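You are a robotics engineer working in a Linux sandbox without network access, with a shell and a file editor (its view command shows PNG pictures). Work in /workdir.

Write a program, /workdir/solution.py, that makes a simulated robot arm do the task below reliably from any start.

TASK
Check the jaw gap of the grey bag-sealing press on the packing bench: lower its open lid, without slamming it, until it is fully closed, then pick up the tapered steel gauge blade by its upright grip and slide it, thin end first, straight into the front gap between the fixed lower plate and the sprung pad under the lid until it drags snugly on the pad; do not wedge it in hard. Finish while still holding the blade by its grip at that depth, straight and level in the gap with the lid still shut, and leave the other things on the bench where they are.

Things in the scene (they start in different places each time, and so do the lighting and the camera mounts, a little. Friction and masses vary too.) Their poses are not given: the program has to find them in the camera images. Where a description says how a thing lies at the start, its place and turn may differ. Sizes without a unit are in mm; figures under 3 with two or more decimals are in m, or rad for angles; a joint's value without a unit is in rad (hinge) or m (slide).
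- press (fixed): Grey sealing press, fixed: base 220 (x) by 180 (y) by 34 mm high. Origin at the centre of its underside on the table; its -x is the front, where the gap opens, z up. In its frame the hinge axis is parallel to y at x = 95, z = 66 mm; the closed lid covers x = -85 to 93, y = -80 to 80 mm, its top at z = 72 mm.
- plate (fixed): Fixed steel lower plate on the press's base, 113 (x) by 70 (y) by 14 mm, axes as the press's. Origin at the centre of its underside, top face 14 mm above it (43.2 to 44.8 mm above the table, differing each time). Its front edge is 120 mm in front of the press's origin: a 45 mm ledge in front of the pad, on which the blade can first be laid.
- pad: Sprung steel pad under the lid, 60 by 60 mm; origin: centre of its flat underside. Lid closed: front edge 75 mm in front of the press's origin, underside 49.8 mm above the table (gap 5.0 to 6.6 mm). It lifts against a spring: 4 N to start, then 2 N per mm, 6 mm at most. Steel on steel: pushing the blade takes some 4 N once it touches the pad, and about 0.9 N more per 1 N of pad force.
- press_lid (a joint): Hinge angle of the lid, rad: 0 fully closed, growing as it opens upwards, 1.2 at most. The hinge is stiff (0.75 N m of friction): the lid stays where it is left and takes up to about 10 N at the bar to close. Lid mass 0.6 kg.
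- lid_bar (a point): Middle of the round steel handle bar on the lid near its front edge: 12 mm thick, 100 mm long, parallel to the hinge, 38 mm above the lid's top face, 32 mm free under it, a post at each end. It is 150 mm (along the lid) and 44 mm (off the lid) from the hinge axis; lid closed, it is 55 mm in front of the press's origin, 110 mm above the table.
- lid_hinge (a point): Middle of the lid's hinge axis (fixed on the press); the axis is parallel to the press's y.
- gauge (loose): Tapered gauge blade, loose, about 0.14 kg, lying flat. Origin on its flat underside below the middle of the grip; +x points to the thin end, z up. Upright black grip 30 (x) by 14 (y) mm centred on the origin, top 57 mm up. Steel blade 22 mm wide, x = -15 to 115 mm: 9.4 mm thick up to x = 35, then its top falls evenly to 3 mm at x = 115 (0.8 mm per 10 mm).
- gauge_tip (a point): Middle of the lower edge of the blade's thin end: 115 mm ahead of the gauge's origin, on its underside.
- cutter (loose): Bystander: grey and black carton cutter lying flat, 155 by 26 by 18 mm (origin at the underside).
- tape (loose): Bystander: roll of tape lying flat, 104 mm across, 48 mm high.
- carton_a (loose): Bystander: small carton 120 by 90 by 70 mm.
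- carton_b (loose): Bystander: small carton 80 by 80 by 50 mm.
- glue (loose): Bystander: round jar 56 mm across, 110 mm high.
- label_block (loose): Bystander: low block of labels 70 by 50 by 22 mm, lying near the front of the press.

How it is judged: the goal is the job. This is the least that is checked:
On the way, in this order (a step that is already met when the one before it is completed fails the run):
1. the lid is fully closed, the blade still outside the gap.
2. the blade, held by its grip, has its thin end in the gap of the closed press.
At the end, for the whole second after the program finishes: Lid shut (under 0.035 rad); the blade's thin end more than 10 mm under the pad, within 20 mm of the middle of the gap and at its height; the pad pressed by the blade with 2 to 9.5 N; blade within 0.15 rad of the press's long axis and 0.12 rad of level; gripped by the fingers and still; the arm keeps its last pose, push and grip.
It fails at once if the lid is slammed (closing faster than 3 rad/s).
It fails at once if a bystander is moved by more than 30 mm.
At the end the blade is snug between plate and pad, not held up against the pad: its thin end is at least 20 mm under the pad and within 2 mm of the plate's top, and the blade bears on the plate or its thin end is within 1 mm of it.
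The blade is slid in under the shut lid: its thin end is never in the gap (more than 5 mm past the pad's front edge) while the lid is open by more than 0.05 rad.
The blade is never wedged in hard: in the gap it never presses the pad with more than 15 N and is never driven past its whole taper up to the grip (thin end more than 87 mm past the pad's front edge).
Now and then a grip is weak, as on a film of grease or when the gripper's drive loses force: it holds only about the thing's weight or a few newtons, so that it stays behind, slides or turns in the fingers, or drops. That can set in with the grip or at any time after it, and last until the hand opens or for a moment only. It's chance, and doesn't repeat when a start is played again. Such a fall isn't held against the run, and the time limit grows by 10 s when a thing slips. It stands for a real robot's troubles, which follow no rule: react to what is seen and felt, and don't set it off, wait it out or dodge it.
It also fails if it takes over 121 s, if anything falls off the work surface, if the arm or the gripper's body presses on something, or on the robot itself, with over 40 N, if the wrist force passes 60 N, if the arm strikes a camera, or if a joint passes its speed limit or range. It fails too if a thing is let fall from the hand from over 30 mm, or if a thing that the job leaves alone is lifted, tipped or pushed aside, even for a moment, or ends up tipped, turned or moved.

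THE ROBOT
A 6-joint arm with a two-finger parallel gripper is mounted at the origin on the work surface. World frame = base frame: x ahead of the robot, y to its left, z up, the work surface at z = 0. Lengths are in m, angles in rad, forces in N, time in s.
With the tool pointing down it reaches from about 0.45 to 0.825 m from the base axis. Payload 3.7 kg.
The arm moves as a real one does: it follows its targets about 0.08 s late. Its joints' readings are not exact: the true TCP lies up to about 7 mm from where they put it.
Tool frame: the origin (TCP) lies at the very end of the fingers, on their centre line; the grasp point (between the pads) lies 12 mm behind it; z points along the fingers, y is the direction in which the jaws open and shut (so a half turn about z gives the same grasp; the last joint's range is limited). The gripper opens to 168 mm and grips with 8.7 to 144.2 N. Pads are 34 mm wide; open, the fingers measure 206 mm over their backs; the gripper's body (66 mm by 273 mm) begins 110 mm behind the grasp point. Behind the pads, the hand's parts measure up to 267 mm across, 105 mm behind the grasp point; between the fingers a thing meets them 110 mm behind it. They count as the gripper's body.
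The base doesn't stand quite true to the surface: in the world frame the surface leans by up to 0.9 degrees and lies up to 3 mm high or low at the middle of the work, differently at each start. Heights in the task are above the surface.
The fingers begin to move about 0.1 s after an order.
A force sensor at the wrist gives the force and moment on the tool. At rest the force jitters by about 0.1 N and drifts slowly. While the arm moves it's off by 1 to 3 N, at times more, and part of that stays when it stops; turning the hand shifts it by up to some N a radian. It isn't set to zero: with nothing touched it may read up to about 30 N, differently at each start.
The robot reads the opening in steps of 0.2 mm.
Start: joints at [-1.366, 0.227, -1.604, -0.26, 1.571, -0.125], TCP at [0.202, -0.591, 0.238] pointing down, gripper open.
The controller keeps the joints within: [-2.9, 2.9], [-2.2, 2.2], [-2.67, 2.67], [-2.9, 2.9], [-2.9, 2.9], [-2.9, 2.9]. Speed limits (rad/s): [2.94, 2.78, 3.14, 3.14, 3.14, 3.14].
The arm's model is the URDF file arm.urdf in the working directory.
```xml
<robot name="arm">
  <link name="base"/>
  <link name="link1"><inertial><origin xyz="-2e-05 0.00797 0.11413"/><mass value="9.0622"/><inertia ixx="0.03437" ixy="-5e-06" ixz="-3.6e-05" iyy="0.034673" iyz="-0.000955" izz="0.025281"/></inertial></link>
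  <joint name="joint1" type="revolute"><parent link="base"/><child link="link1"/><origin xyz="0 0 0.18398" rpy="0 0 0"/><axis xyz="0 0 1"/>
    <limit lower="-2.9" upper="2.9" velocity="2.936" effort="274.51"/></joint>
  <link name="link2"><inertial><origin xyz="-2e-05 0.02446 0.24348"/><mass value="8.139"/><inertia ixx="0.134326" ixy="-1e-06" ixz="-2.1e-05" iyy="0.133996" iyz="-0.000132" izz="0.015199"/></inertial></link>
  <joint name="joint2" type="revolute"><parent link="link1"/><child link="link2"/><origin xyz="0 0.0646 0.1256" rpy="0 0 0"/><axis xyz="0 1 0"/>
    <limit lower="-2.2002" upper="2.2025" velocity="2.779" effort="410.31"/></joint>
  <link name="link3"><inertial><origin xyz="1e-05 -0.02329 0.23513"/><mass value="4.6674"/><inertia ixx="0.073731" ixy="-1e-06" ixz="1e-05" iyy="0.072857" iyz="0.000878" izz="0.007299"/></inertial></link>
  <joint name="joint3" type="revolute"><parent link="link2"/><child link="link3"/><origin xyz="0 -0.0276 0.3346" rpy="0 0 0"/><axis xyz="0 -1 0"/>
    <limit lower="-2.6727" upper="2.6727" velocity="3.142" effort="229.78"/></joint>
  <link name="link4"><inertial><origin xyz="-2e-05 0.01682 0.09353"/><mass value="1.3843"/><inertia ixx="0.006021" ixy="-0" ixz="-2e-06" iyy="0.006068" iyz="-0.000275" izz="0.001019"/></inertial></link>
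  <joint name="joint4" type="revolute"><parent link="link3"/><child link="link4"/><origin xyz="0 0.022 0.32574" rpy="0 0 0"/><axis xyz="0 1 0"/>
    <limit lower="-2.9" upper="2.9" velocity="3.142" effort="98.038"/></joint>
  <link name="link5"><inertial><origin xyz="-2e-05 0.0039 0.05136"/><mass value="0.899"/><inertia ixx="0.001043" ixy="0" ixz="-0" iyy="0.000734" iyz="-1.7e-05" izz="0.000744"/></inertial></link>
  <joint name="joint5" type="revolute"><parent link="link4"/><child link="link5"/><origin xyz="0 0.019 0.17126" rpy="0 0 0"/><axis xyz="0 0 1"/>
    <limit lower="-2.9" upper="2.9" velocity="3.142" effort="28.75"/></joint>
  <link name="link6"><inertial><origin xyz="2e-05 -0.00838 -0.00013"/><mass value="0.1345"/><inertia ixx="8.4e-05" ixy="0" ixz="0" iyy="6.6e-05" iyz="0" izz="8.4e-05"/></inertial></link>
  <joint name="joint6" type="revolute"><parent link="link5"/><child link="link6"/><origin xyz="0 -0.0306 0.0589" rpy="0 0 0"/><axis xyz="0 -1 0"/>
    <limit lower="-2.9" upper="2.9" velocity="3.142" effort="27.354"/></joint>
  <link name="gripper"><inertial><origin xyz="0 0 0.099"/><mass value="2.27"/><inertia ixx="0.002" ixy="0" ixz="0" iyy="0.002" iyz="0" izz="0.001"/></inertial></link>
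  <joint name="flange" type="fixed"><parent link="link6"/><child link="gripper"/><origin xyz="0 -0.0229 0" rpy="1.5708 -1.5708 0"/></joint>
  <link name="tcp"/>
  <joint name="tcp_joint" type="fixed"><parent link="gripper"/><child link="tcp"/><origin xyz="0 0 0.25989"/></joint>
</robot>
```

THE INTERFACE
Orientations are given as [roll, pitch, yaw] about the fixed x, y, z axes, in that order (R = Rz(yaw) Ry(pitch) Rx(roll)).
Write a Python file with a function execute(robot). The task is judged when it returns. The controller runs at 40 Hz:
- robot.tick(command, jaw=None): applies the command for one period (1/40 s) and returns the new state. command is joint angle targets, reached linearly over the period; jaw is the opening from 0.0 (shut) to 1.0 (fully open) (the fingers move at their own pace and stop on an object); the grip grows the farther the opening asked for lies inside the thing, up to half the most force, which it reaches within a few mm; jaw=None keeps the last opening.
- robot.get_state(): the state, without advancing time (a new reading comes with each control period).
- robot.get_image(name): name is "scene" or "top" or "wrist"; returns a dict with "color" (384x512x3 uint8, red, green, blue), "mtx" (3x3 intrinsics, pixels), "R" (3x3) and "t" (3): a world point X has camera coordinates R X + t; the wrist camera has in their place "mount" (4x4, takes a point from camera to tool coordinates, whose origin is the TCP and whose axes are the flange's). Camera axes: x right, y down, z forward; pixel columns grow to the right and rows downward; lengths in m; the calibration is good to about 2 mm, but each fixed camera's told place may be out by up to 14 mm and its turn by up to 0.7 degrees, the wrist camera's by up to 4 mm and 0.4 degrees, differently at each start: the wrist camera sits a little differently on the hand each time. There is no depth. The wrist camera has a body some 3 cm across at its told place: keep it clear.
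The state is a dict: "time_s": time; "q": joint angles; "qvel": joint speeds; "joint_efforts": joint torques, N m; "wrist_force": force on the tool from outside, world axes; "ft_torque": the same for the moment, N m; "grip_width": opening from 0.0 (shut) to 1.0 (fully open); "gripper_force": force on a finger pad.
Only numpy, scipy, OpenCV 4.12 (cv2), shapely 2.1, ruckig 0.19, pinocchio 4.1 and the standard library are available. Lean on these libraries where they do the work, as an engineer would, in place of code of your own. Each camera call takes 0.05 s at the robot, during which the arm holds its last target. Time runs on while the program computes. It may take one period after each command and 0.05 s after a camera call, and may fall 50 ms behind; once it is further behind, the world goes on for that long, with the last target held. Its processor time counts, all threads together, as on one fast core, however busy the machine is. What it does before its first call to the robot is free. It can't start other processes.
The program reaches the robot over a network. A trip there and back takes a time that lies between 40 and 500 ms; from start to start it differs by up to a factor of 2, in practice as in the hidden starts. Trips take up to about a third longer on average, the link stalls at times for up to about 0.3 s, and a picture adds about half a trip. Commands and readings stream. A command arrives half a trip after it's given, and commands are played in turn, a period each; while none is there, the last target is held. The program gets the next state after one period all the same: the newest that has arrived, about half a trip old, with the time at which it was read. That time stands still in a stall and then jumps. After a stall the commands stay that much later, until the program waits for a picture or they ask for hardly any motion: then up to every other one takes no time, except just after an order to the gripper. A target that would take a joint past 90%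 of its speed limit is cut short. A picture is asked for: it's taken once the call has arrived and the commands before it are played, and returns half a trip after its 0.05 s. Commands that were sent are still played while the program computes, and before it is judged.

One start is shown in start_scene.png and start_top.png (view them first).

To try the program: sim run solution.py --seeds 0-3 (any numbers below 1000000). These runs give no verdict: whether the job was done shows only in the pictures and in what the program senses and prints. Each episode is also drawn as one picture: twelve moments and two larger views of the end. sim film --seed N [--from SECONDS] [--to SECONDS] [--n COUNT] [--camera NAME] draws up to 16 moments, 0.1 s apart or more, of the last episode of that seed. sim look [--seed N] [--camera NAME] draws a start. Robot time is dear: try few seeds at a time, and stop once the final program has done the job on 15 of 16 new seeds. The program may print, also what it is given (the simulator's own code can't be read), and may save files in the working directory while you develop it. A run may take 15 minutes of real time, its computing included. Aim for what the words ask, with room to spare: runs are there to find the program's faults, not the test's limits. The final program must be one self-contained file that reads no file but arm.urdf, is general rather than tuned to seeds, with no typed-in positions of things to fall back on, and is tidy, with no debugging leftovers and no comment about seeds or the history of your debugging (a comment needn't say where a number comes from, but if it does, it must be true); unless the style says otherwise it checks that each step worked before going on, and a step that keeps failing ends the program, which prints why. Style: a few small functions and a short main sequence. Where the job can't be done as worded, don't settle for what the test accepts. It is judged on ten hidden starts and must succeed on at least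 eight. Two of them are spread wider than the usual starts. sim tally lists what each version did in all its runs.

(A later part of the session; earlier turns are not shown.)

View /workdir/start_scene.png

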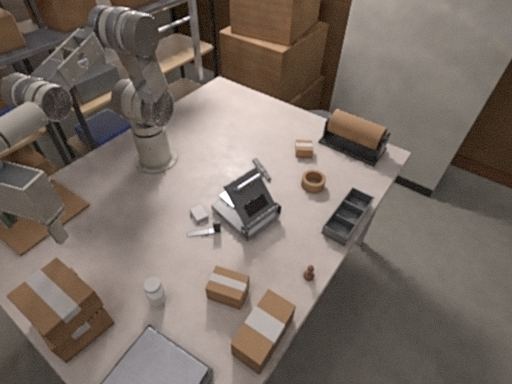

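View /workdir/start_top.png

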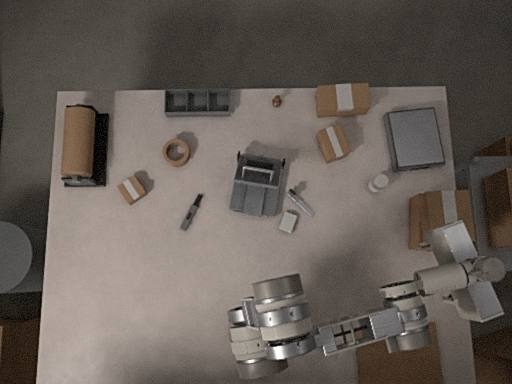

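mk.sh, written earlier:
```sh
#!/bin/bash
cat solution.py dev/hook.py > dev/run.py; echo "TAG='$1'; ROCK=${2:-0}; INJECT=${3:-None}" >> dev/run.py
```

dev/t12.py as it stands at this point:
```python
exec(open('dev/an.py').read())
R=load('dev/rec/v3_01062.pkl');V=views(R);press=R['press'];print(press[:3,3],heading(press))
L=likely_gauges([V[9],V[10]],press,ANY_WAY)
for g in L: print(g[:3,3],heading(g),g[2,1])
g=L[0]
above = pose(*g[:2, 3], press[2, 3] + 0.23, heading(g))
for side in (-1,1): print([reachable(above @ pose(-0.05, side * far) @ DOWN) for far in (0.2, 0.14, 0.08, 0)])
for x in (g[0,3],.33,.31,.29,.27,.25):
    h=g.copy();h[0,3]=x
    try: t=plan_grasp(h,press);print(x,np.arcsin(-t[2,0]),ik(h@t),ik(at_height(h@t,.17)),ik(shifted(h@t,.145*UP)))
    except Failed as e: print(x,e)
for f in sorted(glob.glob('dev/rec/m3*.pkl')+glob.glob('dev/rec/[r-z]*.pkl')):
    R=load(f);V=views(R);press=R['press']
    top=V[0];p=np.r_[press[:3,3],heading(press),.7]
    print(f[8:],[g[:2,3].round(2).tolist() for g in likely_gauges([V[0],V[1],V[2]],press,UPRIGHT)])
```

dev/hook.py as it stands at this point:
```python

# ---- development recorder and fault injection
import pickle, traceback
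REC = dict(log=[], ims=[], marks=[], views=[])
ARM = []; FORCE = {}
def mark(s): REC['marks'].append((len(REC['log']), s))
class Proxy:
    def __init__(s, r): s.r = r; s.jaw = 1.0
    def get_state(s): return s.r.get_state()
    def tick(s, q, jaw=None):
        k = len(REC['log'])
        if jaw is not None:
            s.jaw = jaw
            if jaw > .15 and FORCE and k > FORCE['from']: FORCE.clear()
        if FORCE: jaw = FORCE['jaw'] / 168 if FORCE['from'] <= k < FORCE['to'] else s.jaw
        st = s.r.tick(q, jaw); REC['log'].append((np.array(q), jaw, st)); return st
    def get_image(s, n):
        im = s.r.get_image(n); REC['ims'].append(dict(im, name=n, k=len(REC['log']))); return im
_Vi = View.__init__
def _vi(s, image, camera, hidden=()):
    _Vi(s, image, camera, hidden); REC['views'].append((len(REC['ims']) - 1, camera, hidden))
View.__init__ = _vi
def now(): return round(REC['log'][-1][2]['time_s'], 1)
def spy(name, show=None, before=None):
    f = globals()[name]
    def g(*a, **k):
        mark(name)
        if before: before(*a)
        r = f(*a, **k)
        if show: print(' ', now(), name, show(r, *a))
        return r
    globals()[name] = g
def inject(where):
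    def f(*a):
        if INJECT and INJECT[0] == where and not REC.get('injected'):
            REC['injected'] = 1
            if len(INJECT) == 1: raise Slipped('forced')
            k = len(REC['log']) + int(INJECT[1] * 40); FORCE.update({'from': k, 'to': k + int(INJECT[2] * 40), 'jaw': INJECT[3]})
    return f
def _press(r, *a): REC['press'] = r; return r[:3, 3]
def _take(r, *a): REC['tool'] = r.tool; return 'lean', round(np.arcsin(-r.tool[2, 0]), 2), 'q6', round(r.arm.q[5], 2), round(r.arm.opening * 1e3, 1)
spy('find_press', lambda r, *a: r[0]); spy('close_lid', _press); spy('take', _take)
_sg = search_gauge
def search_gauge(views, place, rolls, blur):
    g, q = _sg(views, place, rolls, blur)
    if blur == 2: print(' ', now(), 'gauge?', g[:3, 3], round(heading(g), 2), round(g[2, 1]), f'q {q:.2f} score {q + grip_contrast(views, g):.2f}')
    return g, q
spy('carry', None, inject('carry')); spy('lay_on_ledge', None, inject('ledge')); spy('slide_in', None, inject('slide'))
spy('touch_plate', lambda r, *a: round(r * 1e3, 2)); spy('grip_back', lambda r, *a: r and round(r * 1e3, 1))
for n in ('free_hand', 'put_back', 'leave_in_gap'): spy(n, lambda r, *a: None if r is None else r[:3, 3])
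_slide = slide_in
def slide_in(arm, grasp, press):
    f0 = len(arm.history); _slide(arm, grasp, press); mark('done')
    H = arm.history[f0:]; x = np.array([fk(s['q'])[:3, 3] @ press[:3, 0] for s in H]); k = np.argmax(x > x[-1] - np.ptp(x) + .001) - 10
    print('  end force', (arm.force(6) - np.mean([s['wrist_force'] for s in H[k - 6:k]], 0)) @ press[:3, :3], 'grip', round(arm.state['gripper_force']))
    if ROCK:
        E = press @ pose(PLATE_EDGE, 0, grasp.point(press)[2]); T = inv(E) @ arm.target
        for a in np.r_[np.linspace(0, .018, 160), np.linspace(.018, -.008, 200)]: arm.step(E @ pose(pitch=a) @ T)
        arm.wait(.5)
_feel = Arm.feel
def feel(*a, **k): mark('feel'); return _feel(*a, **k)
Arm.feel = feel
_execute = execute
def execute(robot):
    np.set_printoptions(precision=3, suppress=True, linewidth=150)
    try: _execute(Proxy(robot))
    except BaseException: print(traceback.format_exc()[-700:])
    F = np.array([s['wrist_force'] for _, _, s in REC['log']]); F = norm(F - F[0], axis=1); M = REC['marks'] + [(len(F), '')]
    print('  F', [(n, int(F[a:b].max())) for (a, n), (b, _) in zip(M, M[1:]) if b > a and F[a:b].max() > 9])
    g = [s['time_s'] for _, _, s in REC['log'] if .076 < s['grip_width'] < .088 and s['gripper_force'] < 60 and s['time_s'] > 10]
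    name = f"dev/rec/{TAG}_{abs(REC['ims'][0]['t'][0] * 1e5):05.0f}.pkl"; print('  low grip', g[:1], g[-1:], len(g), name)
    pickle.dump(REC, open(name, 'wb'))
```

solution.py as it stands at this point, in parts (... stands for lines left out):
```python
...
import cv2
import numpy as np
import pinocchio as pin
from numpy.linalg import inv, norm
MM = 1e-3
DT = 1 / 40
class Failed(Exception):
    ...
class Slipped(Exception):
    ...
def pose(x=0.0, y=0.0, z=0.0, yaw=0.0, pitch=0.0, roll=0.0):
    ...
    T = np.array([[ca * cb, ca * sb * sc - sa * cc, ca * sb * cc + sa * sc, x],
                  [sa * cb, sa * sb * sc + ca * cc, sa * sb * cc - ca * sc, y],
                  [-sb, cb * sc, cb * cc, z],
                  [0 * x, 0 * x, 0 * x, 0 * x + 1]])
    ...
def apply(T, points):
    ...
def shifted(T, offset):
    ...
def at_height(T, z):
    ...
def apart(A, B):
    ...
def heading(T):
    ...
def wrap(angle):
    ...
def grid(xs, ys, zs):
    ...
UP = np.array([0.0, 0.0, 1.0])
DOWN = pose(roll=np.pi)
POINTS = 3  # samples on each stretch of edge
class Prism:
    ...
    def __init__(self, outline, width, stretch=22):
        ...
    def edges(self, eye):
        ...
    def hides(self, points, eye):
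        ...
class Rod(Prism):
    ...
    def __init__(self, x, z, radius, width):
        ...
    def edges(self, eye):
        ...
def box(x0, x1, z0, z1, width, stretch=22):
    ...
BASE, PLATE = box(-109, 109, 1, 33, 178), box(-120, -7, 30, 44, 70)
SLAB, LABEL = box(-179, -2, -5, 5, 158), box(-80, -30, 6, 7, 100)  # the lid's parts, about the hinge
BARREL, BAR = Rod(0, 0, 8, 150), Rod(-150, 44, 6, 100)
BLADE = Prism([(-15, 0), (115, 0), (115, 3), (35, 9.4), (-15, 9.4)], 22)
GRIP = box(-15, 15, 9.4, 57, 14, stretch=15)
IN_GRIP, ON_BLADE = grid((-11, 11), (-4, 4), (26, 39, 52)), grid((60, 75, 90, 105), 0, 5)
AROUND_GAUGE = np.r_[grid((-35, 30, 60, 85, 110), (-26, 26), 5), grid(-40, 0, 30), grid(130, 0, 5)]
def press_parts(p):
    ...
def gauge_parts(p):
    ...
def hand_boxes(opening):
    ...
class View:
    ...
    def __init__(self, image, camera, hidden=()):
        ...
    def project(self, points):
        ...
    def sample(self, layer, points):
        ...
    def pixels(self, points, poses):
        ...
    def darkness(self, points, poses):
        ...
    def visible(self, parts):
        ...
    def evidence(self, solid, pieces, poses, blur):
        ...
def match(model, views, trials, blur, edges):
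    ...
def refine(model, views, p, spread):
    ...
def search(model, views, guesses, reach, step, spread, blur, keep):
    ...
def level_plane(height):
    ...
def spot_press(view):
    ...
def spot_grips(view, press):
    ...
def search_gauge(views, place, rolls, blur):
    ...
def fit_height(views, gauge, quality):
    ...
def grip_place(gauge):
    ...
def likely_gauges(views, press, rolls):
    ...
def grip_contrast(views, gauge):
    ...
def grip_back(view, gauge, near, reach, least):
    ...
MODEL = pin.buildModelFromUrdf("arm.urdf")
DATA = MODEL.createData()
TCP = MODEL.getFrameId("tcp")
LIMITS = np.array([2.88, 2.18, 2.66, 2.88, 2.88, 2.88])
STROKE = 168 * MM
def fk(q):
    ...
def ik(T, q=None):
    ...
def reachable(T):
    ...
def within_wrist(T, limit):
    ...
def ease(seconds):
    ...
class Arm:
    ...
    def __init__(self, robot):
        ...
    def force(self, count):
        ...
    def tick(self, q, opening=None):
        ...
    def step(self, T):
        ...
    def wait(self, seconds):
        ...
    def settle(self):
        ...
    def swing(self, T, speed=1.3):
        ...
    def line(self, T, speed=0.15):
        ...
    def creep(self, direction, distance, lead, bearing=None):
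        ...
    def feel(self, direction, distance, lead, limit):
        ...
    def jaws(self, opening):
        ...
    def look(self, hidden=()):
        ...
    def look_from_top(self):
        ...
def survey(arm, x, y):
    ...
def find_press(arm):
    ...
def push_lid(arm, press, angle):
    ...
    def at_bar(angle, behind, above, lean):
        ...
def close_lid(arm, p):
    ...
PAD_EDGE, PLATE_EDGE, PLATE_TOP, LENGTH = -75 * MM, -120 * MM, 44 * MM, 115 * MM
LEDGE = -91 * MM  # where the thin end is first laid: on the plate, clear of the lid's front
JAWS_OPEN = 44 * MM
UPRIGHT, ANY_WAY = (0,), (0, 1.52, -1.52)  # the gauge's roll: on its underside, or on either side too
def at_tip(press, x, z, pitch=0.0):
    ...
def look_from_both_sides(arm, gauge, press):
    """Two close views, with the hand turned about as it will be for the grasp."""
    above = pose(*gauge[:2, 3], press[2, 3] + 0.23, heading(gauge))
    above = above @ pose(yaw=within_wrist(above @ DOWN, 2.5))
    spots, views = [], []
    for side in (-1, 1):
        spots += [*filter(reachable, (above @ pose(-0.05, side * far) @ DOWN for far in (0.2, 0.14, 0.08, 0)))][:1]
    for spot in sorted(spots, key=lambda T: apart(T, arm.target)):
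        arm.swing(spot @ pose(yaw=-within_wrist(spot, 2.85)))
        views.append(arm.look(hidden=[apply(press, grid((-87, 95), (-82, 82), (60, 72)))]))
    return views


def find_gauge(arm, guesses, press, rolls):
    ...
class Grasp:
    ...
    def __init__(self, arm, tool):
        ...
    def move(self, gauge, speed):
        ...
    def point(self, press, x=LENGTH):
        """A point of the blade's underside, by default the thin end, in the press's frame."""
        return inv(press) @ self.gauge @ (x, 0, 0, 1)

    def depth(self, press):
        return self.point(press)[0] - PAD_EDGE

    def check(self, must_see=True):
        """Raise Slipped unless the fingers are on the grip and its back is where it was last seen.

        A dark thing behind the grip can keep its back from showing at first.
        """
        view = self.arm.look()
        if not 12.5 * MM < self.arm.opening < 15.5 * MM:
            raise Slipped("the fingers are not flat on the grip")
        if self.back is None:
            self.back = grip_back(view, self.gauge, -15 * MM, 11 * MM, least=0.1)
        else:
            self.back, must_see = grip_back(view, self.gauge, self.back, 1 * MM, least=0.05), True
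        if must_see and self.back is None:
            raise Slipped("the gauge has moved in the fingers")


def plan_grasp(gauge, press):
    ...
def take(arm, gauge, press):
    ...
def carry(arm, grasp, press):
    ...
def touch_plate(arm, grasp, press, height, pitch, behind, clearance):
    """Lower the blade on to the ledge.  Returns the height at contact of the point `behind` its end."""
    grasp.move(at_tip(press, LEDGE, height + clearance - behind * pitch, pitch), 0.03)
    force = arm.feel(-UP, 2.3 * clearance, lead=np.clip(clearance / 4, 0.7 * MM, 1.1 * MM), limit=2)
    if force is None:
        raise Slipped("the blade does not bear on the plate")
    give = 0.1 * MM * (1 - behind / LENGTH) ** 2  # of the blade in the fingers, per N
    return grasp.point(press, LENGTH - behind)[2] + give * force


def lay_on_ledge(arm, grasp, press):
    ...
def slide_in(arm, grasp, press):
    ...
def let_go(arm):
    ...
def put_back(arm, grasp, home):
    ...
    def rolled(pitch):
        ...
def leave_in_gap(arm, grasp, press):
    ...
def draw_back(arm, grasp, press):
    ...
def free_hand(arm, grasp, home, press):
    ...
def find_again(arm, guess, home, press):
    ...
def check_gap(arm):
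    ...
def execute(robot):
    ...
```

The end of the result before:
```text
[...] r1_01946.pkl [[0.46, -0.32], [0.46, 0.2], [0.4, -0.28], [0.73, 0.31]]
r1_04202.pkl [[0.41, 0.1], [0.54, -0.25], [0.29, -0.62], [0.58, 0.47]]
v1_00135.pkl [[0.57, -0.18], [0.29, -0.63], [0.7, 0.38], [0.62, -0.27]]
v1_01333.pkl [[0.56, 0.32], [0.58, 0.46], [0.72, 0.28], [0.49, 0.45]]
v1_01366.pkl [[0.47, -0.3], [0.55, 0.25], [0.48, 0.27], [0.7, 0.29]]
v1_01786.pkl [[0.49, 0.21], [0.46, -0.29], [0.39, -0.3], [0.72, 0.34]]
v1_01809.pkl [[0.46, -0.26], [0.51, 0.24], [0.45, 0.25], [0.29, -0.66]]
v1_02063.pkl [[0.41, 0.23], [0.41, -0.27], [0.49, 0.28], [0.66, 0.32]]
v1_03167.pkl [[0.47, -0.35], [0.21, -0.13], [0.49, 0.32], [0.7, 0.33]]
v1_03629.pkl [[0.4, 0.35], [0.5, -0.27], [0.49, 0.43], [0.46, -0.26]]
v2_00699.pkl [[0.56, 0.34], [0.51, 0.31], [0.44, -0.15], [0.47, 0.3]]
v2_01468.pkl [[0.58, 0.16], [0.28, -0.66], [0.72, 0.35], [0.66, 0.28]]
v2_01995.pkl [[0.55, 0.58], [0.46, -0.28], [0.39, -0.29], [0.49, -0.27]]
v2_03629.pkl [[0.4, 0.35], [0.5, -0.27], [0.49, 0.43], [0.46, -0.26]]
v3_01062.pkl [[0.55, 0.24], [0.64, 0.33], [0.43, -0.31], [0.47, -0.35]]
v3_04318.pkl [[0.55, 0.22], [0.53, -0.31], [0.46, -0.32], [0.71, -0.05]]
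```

```bash
cd /workdir && cat > dev/t12.py <<'E'
exec(open('dev/an.py').read())
R=load('dev/rec/v3_01062.pkl');V=views(R);press=R['press'];print(press[:3,3],heading(press))
L=likely_gauges([V[9],V[10]],press,ANY_WAY)
g=L[1]
above = pose(*g[:2, 3], press[2, 3] + 0.23, heading(g))
for side in (-1,1): print([bool(reachable(above @ pose(-0.05, side * far) @ DOWN)) for far in (0.2, 0.14, 0.08, 0)])
for x in (g[0,3],.33,.31,.29,.27,.25):
    h=g.copy();h[0,3]=x
    try: t=plan_grasp(h,press);print(x,np.arcsin(-t[2,0]),ik(h@t),ik(at_height(h@t,.17)))
    except Failed as e: print(x,e)
for f in sorted(glob.glob('dev/rec/m3*.pkl')+glob.glob('dev/rec/[r-z]*.pkl')):
    R=load(f);V=views(R);press=R['press'];top=V[0]
    guesses=[(*press[:3,3],heading(press),lid) for lid in np.arange(.24,1.21,.08)]
    p,q=search(press_parts,[V[1],V[2]],guesses,14*MM,7*MM,[4*MM,4*MM,3*MM,.03,.05],blur=3,keep=2)
    seen, _ = search(press_parts, [top], [p], 44 * MM, 4 * MM, [3 * MM, 3 * MM, 0, 0, 0], blur=1, keep=1)
    top.camera = shifted(top.camera, (p - seen)[:3])
    print(f[8:],[g[:2,3].round(2).tolist() for g in likely_gauges([V[0],V[1],V[2]],press,UPRIGHT)])
E
python3 dev/t12.py
```

```text
[ 0.5238 -0.0414 -0.0006] 0.03711113305846255
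[True, False, False, False]
[False, False, False, False]
0.2660051848860603 0.38 [-0.3293 -0.2246 -2.6195 -0.4714  1.4264 -0.3727] [-0.3293 -0.5483 -2.2875  0.1843  1.4264 -0.3727]
0.33 0.24 [-0.3131 -0.0785 -2.5891 -0.7166  1.482  -0.3724] [-0.3131 -0.4609 -2.2922 -0.0372  1.482  -0.3724]
0.31 0.31 [-0.3109 -0.1119 -2.57   -0.5981  1.4573 -0.3636] [-0.3109 -0.4601 -2.2642  0.0558  1.4573 -0.3636]
0.29 0.31 [-0.3275 -0.1854 -2.6279 -0.5844  1.4526 -0.3796] [-0.3275 -0.5385 -2.3045  0.0922  1.4526 -0.3796]
0.27 0.38 [-0.3257 -0.2086 -2.6082 -0.4757  1.4276 -0.3694] [-0.3257 -0.5324 -2.2798  0.1766  1.4276 -0.3694]
0.25 0.45 [-0.3245 -0.2207 -2.5896 -0.3785  1.4031 -0.358 ] [-0.3245 -0.5232 -2.2589  0.2547  1.4031 -0.358 ]
m3_02093.pkl [[0.59, -0.34], [0.46, 0.27], [0.5, 0.42], [0.38, 0.27]]
m3_02107.pkl [[0.61, 0.34], [0.51, -0.26], [0.43, -0.25], [0.5, 0.42]]
m3_03374.pkl [[0.61, -0.17], [0.52, 0.22], [0.44, 0.25], [0.64, -0.34]]
r1_00937.pkl [[0.46, -0.3], [0.57, 0.32], [0.48, 0.32], [0.28, -0.62]]
r1_01065.pkl [[0.49, 0.28], [0.57, -0.2], [0.28, -0.62], [0.49, -0.22]]
r1_01946.pkl [[0.46, 0.21], [0.45, -0.31], [0.39, -0.28], [0.73, 0.3]]
r1_04202.pkl [[0.41, 0.09], [0.54, -0.26], [0.58, 0.47], [0.63, 0.44]]
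v1_00135.pkl [[0.57, -0.18], [0.62, -0.27], [0.28, -0.63], [0.45, 0.34]]
v1_01333.pkl [[0.56, 0.32], [0.51, -0.31], [0.43, -0.31], [0.49, 0.46]]
v1_01366.pkl [[0.47, -0.3], [0.56, 0.24], [0.49, 0.25], [0.7, 0.29]]
v1_01786.pkl [[0.48, 0.22], [0.46, -0.29], [0.4, 0.02], [0.38, -0.29]]
v1_01809.pkl [[0.46, -0.26], [0.52, 0.25], [0.42, 0.26], [0.29, -0.64]]
v1_02063.pkl [[0.39, -0.28], [0.41, 0.23], [0.47, 0.27], [0.66, 0.32]]
v1_03167.pkl [[0.46, -0.35], [0.48, 0.32], [0.72, 0.33], [0.69, 0.24]]
v1_03629.pkl [[0.41, 0.35], [0.5, -0.28], [0.44, -0.28], [0.71, 0.22]]
v2_00699.pkl [[0.44, -0.15], [0.56, 0.35], [0.47, 0.3], [0.51, 0.33]]
v2_01468.pkl [[0.57, 0.17], [0.49, -0.29], [0.27, -0.64], [0.71, 0.36]]
v2_01995.pkl [[0.45, 0.19], [0.49, -0.27], [0.48, 0.39], [0.42, -0.29]]
v2_03629.pkl [[0.41, 0.35], [0.5, -0.28], [0.44, -0.28], [0.72, 0.22]]
v3_01062.pkl [[0.55, 0.24], [0.48, -0.34], [0.43, -0.31], [0.65, 0.34]]
v3_04318.pkl [[0.55, 0.22], [0.53, -0.31], [0.45, -0.33], [0.28, -0.64]]
```

```bash
cd /workdir && python3 - <<'E'
s=open('solution.py').read()
old=s[s.index('    spots, views = [], []\n    for side in (-1, 1):'):s.index('    for spot in sorted(spots, key=lambda T: apart(T, arm.target))')]
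s=s.replace(old,'''    spots, views = [], []
    for side in (-1, 1):
        options = (above @ pose(0.25 * lean - 0.05, side * far, pitch=lean) @ DOWN
                   for far in (0.2, 0.14, 0.08, 0) for lean in (0, 0.3))
        spots += [*filter(reachable, options)][:1]
''')
s=s.replace('''    def check(self, must_see=True):
        """Raise''','''    def check_opening(self):
        if not 12.5 * MM < self.arm.opening < 15.5 * MM:
            raise Slipped("the fingers are not flat on the grip")

    def check(self, must_see=True):
        """Raise''')
s=s.replace('''        view = self.arm.look()
        if not 12.5 * MM < self.arm.opening < 15.5 * MM:
            raise Slipped("the fingers are not flat on the grip")
''','''        view = self.arm.look()
        self.check_opening()
''')
s=s.replace('''pitch, pitch), 0.03)
    force = arm.feel''','''pitch, pitch), 0.03)
    grasp.check_opening()
    force = arm.feel''')
open('solution.py','w').write(s)
h=open('dev/hook.py').read()
h=h.replace("spy('carry', None","spy('fit_height', lambda r, v, *a: (r[0][:3, 3], round(r[1], 2), round(r[1] + grip_contrast(v, r[0]), 2)))\nspy('carry', None")
open('dev/hook.py','w').write(h)
E
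dev/mk.sh w1 && sim run dev/run.py --seeds 203; dev/mk.sh w2 0 "('carry',5.0,.3,20)" && sim run dev/run.py --seeds 207
```

```text
seed 203: ran (66.2 s, 4.3 s of it while the program computed)
  peaks (forces smoothed over 0.04 s; joint_speed as a share of its limit): {'wrist_N': 24.25, 'joint_speed': 0.6}
  printed:
      6.2 find_press [ 0.602 -0.128 -0.005 -0.167  0.757]
      22.0 close_lid [ 0.602 -0.129 -0.001]
      30.6 gauge? [ 0.557  0.22  -0.001] -1.51 0 q 0.46 score 0.88
      30.6 fit_height (array([ 0.554,  0.22 , -0.008]), np.float64(0.56), np.float64(1.46))
      35.6 take ('lean', np.float64(0.1), 'q6', np.float64(1.69), 13.6)
      36.0 grip_back -14.1
      37.4 grip_back -14.1
      41.8 grip_back -14.7
      48.7 touch_plate 40.51
      51.7 touch_plate 40.72
      55.0 touch_plate 40.56
      64.7 grip_back -14.7
    snug: the thin end is 41 mm under the pad, drag 2.2 N
      end force [-3.82   0.135  5.205] grip 72
      F [('feel', 24)]
      low grip [35.1917] [35.1917] 1 dev/rec/w1_04318.pkl
seed 203 drawn, picture: /workdir/pics/film_61_203.png
1 run
seed 207: ran (102.17 s, 9.93 s of it while the program computed)
  peaks (forces smoothed over 0.04 s; joint_speed as a share of its limit): {'wrist_N': 33.04, 'joint_speed': 0.62}
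  printed:
      6.3 find_press [ 0.523 -0.04   0.001  0.04   0.76 ]
      23.8 close_lid [ 0.524 -0.041 -0.001]
      31.7 gauge? [ 0.541  0.231 -0.001] 2.9 0 q 0.62 score 1.52
      31.7 fit_height (array([0.541, 0.23 , 0.003]), np.float64(0.64), np.float64(1.54))
      36.9 take ('lean', np.float64(0.24), 'q6', np.float64(-2.6), 13.9)
      37.3 grip_back -12.1
      38.6 grip_back -12.1
    43 s: the fingers are not flat on the grip; taking it again
      52.4 put_back None
      52.4 free_hand [0.541 0.23  0.001]
      57.4 gauge? [0.627 0.274 0.001] -0.29 0 q 0.21 score 0.42
      57.4 fit_height (array([0.627, 0.274, 0.001]), np.float64(0.21), np.float64(0.42))
      72.0 gauge? [ 0.287 -0.068 -0.001] 0.31 0 q 0.51 score 1.41
      72.0 fit_height (array([ 0.287, -0.069,  0.006]), np.float64(0.58), np.float64(1.48))
      76.8 take ('lean', np.float64(0.38), 'q6', np.float64(-0.6), 13.9)
      77.1 grip_back -15.3
      78.5 grip_back -15.3
      81.2 grip_back -15.2
      85.6 touch_plate 46.96
      88.3 touch_plate 47.06
      91.3 touch_plate 47.01
      100.7 grip_back -15.2
    snug: the thin end is 39 mm under the pad, drag 2.3 N
      end force [-2.741 -0.023  1.377] grip 72
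      F [('feel', 35), ('put_back', 12)]
      low grip [32.3917] [76.3917] 5 dev/rec/w2_01062.pkl
seed 207 drawn, picture: /workdir/pics/film_62_207.png
1 run
```

```bash
cd /workdir && awk 'length>120' solution.py; sim run solution.py --seeds 300-307
```

```text
seed 300: ran (75.7 s, 5.02 s of it while the program computed)
  peaks (forces smoothed over 0.04 s; joint_speed as a share of its limit): {'wrist_N': 24.41, 'joint_speed': 0.62}
  printed:
    snug: the thin end is 48 mm under the pad, drag 1.7 N
seed 301: ran (106.75 s, 4.95 s of it while the program computed)
  peaks (forces smoothed over 0.04 s; joint_speed as a share of its limit): {'wrist_N': 26.93, 'joint_speed': 0.48}
  printed:
    47 s: the gauge has moved in the fingers; taking it again
    snug: the thin end is 47 mm under the pad, drag 2.1 N
seed 302: ran (65.03 s, 3.92 s of it while the program computed)
  peaks (forces smoothed over 0.04 s; joint_speed as a share of its limit): {'wrist_N': 25.11, 'joint_speed': 0.52}
  printed:
    snug: the thin end is 36 mm under the pad, drag 2.2 N
seed 303: ran (124.72 s, 5.68 s of it while the program computed)
  peaks (forces smoothed over 0.04 s; joint_speed as a share of its limit): {'wrist_N': 32.9, 'joint_speed': 0.56}
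  printed:
    43 s: the gauge has moved in the fingers; taking it again
    71 s: the gauge has moved in the fingers; taking it again
    snug: the thin end is 43 mm under the pad, drag 2.2 N
seed 304: ran (70.61 s, 3.62 s of it while the program computed)
  peaks (forces smoothed over 0.04 s; joint_speed as a share of its limit): {'wrist_N': 35.1, 'joint_speed': 0.57}
  printed:
    snug: the thin end is 49 mm under the pad, drag 1.9 N
seed 305: ran (70.41 s, 6.1 s of it while the program computed)
  peaks (forces smoothed over 0.04 s; joint_speed as a share of its limit): {'wrist_N': 19.35, 'joint_speed': 0.63}
  printed:
    snug: the thin end is 35 mm under the pad, drag 1.8 N
seed 306: ran (65.93 s, 4.24 s of it while the program computed)
  peaks (forces smoothed over 0.04 s; joint_speed as a share of its limit): {'wrist_N': 20.07, 'joint_speed': 0.6}
  printed:
    snug: the thin end is 29 mm under the pad, drag 2.0 N
seed 307: ran (79.95 s, 4.71 s of it while the program computed)
  peaks (forces smoothed over 0.04 s; joint_speed as a share of its limit): {'wrist_N': 25.86, 'joint_speed': 0.63}
  printed:
    snug: the thin end is 38 mm under the pad, drag 2.0 N
seed 300 drawn, picture: /workdir/pics/film_70_300.png
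seed 301 drawn, picture: /workdir/pics/film_70_301.png
seed 302 drawn, picture: /workdir/pics/film_70_302.png
seed 303 drawn, picture: /workdir/pics/film_70_303.png
seed 304 drawn, picture: /workdir/pics/film_70_304.png
seed 305 drawn, picture: /workdir/pics/film_70_305.png
seed 306 drawn, picture: /workdir/pics/film_70_306.png
seed 307 drawn, picture: /workdir/pics/film_70_307.png
8 run
```

```bash
cd /workdir && sim film --seed 303 --from 35 --to 47 --n 16 --camera wrist; sim film --seed 301 --from 39 --to 51 --n 16 --camera wrist; sim tally | tail -3
```

View /workdir/pics/film_70_303.png

```text
picture: /workdir/pics/part_3_303.png
picture: /workdir/pics/part_4_301.png
version 21, dev/run.py: 1 runs, on seeds 203; peak wrist force 24 N, highest fall 0 mm, largest shift of a thing to be left alone 0 mm
version 22, dev/run.py: 1 runs, on seeds 207; peak wrist force 33 N, highest fall 109 mm, largest shift of a thing to be left alone 0 mm
version 23, solution.py as it stands: 8 runs, on seeds 300-307; peak wrist force 35 N, highest fall 0 mm, largest shift of a thing to be left alone 4 mm
```

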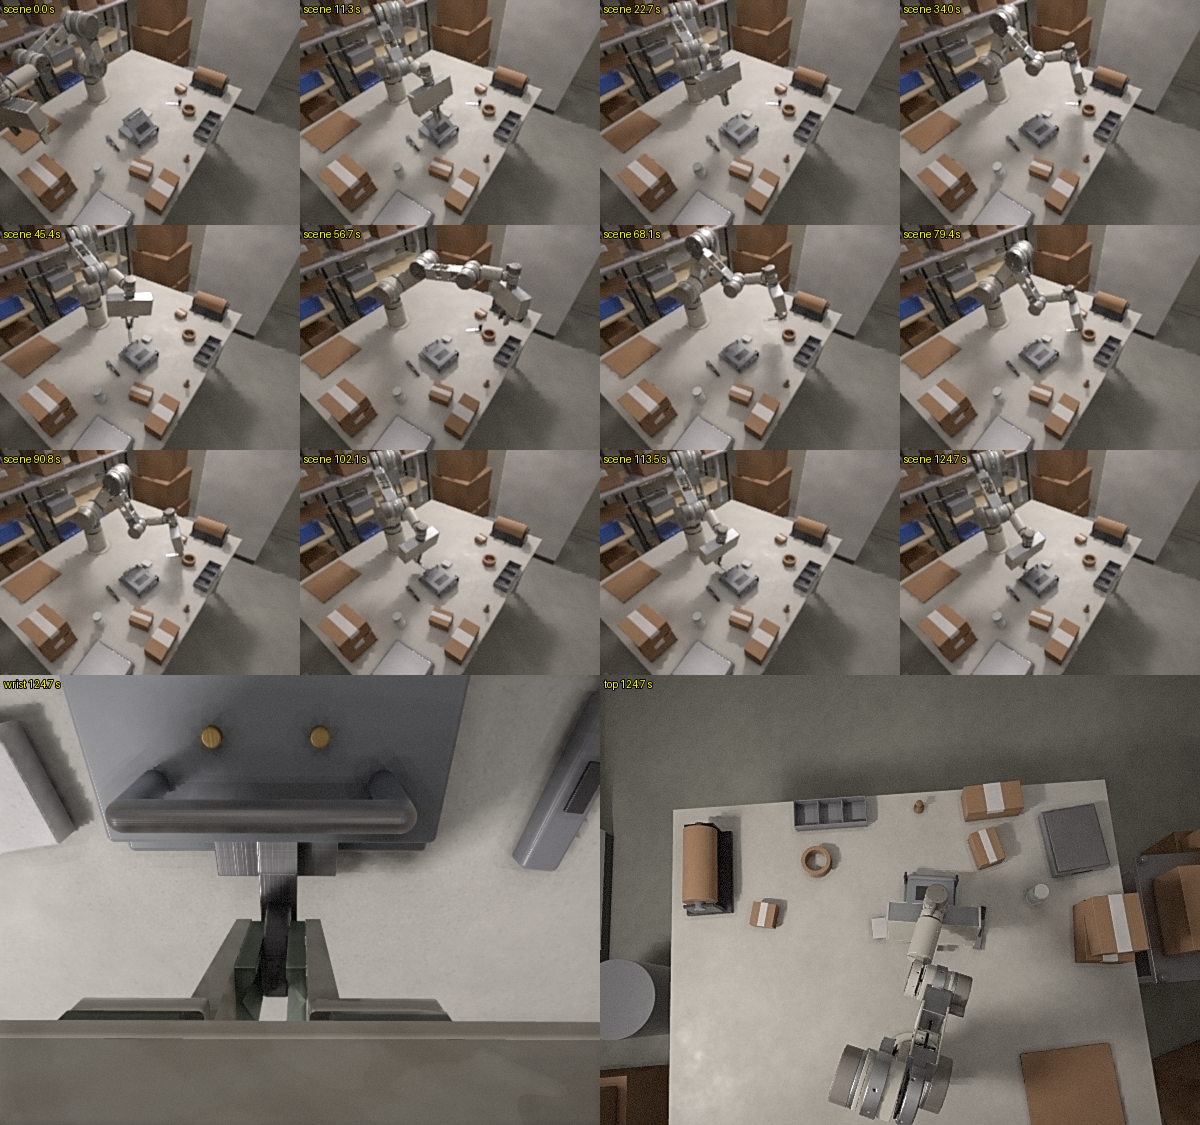

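View /workdir/pics/part_3_303.png

View /workdir/pics/part_4_301.png

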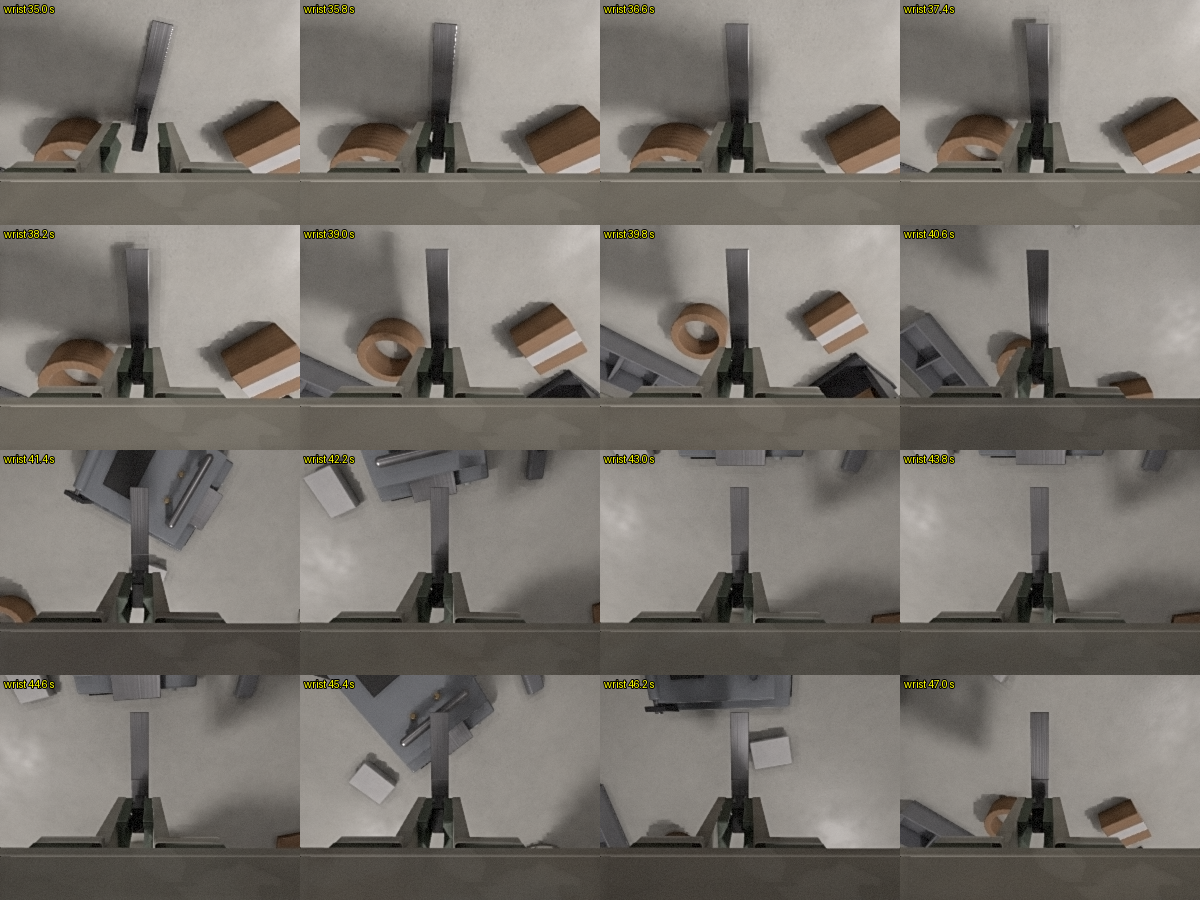

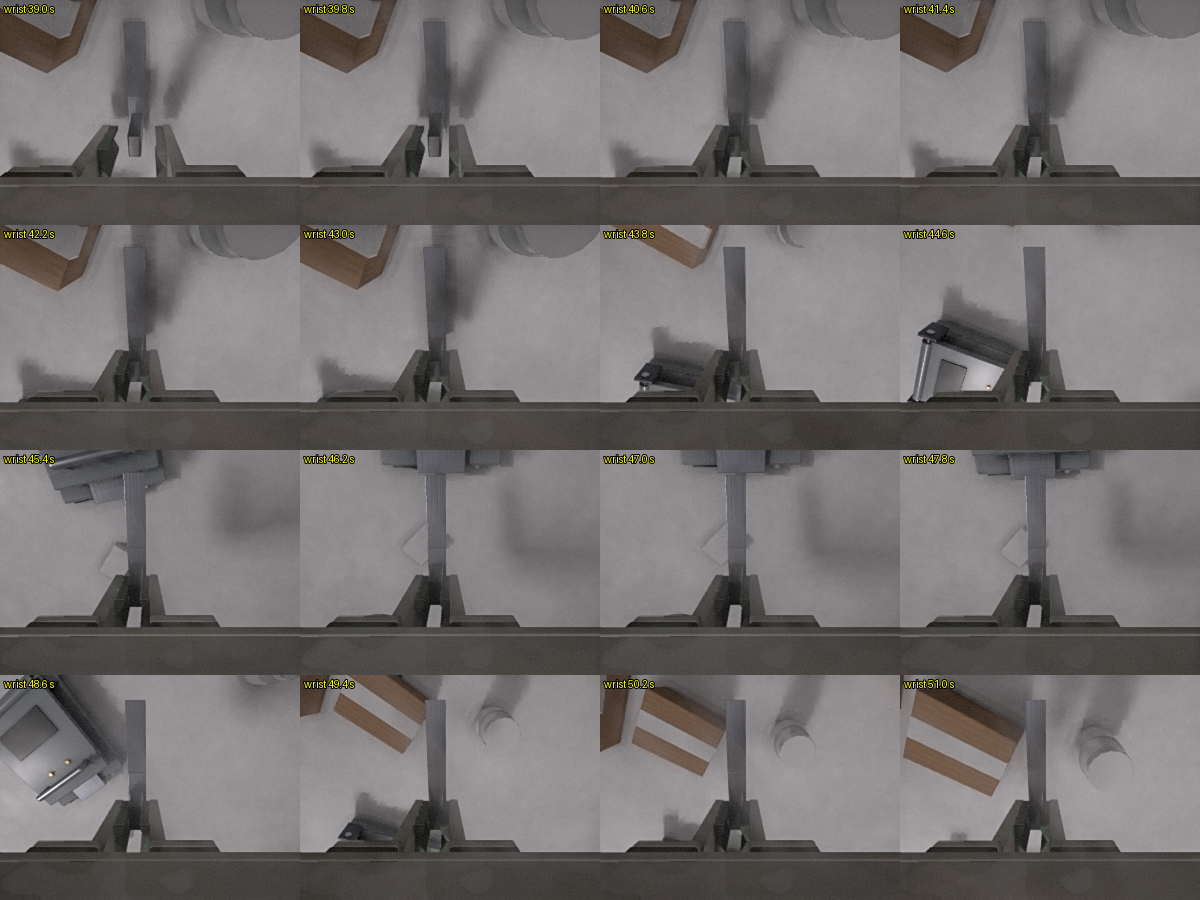

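```bash
cd /workdir && sim film --seed 303 --from 63 --to 81 --n 16 --camera wrist; sim film --seed 301 --from 50 --to 58 --n 16 --camera wrist; sim film --seed 303 --from 46 --to 54 --n 16 --camera wrist; sim tally --help | head -20
```

View /workdir/pics/part_5_303.png

View /workdir/pics/part_6_301.png

```text
picture: /workdir/pics/part_5_303.png
picture: /workdir/pics/part_6_301.png
picture: /workdir/pics/part_7_303.png
usage: sim tally [-h] [program]

positional arguments:
  program

options:
  -h, --help  show this help message and exit
```

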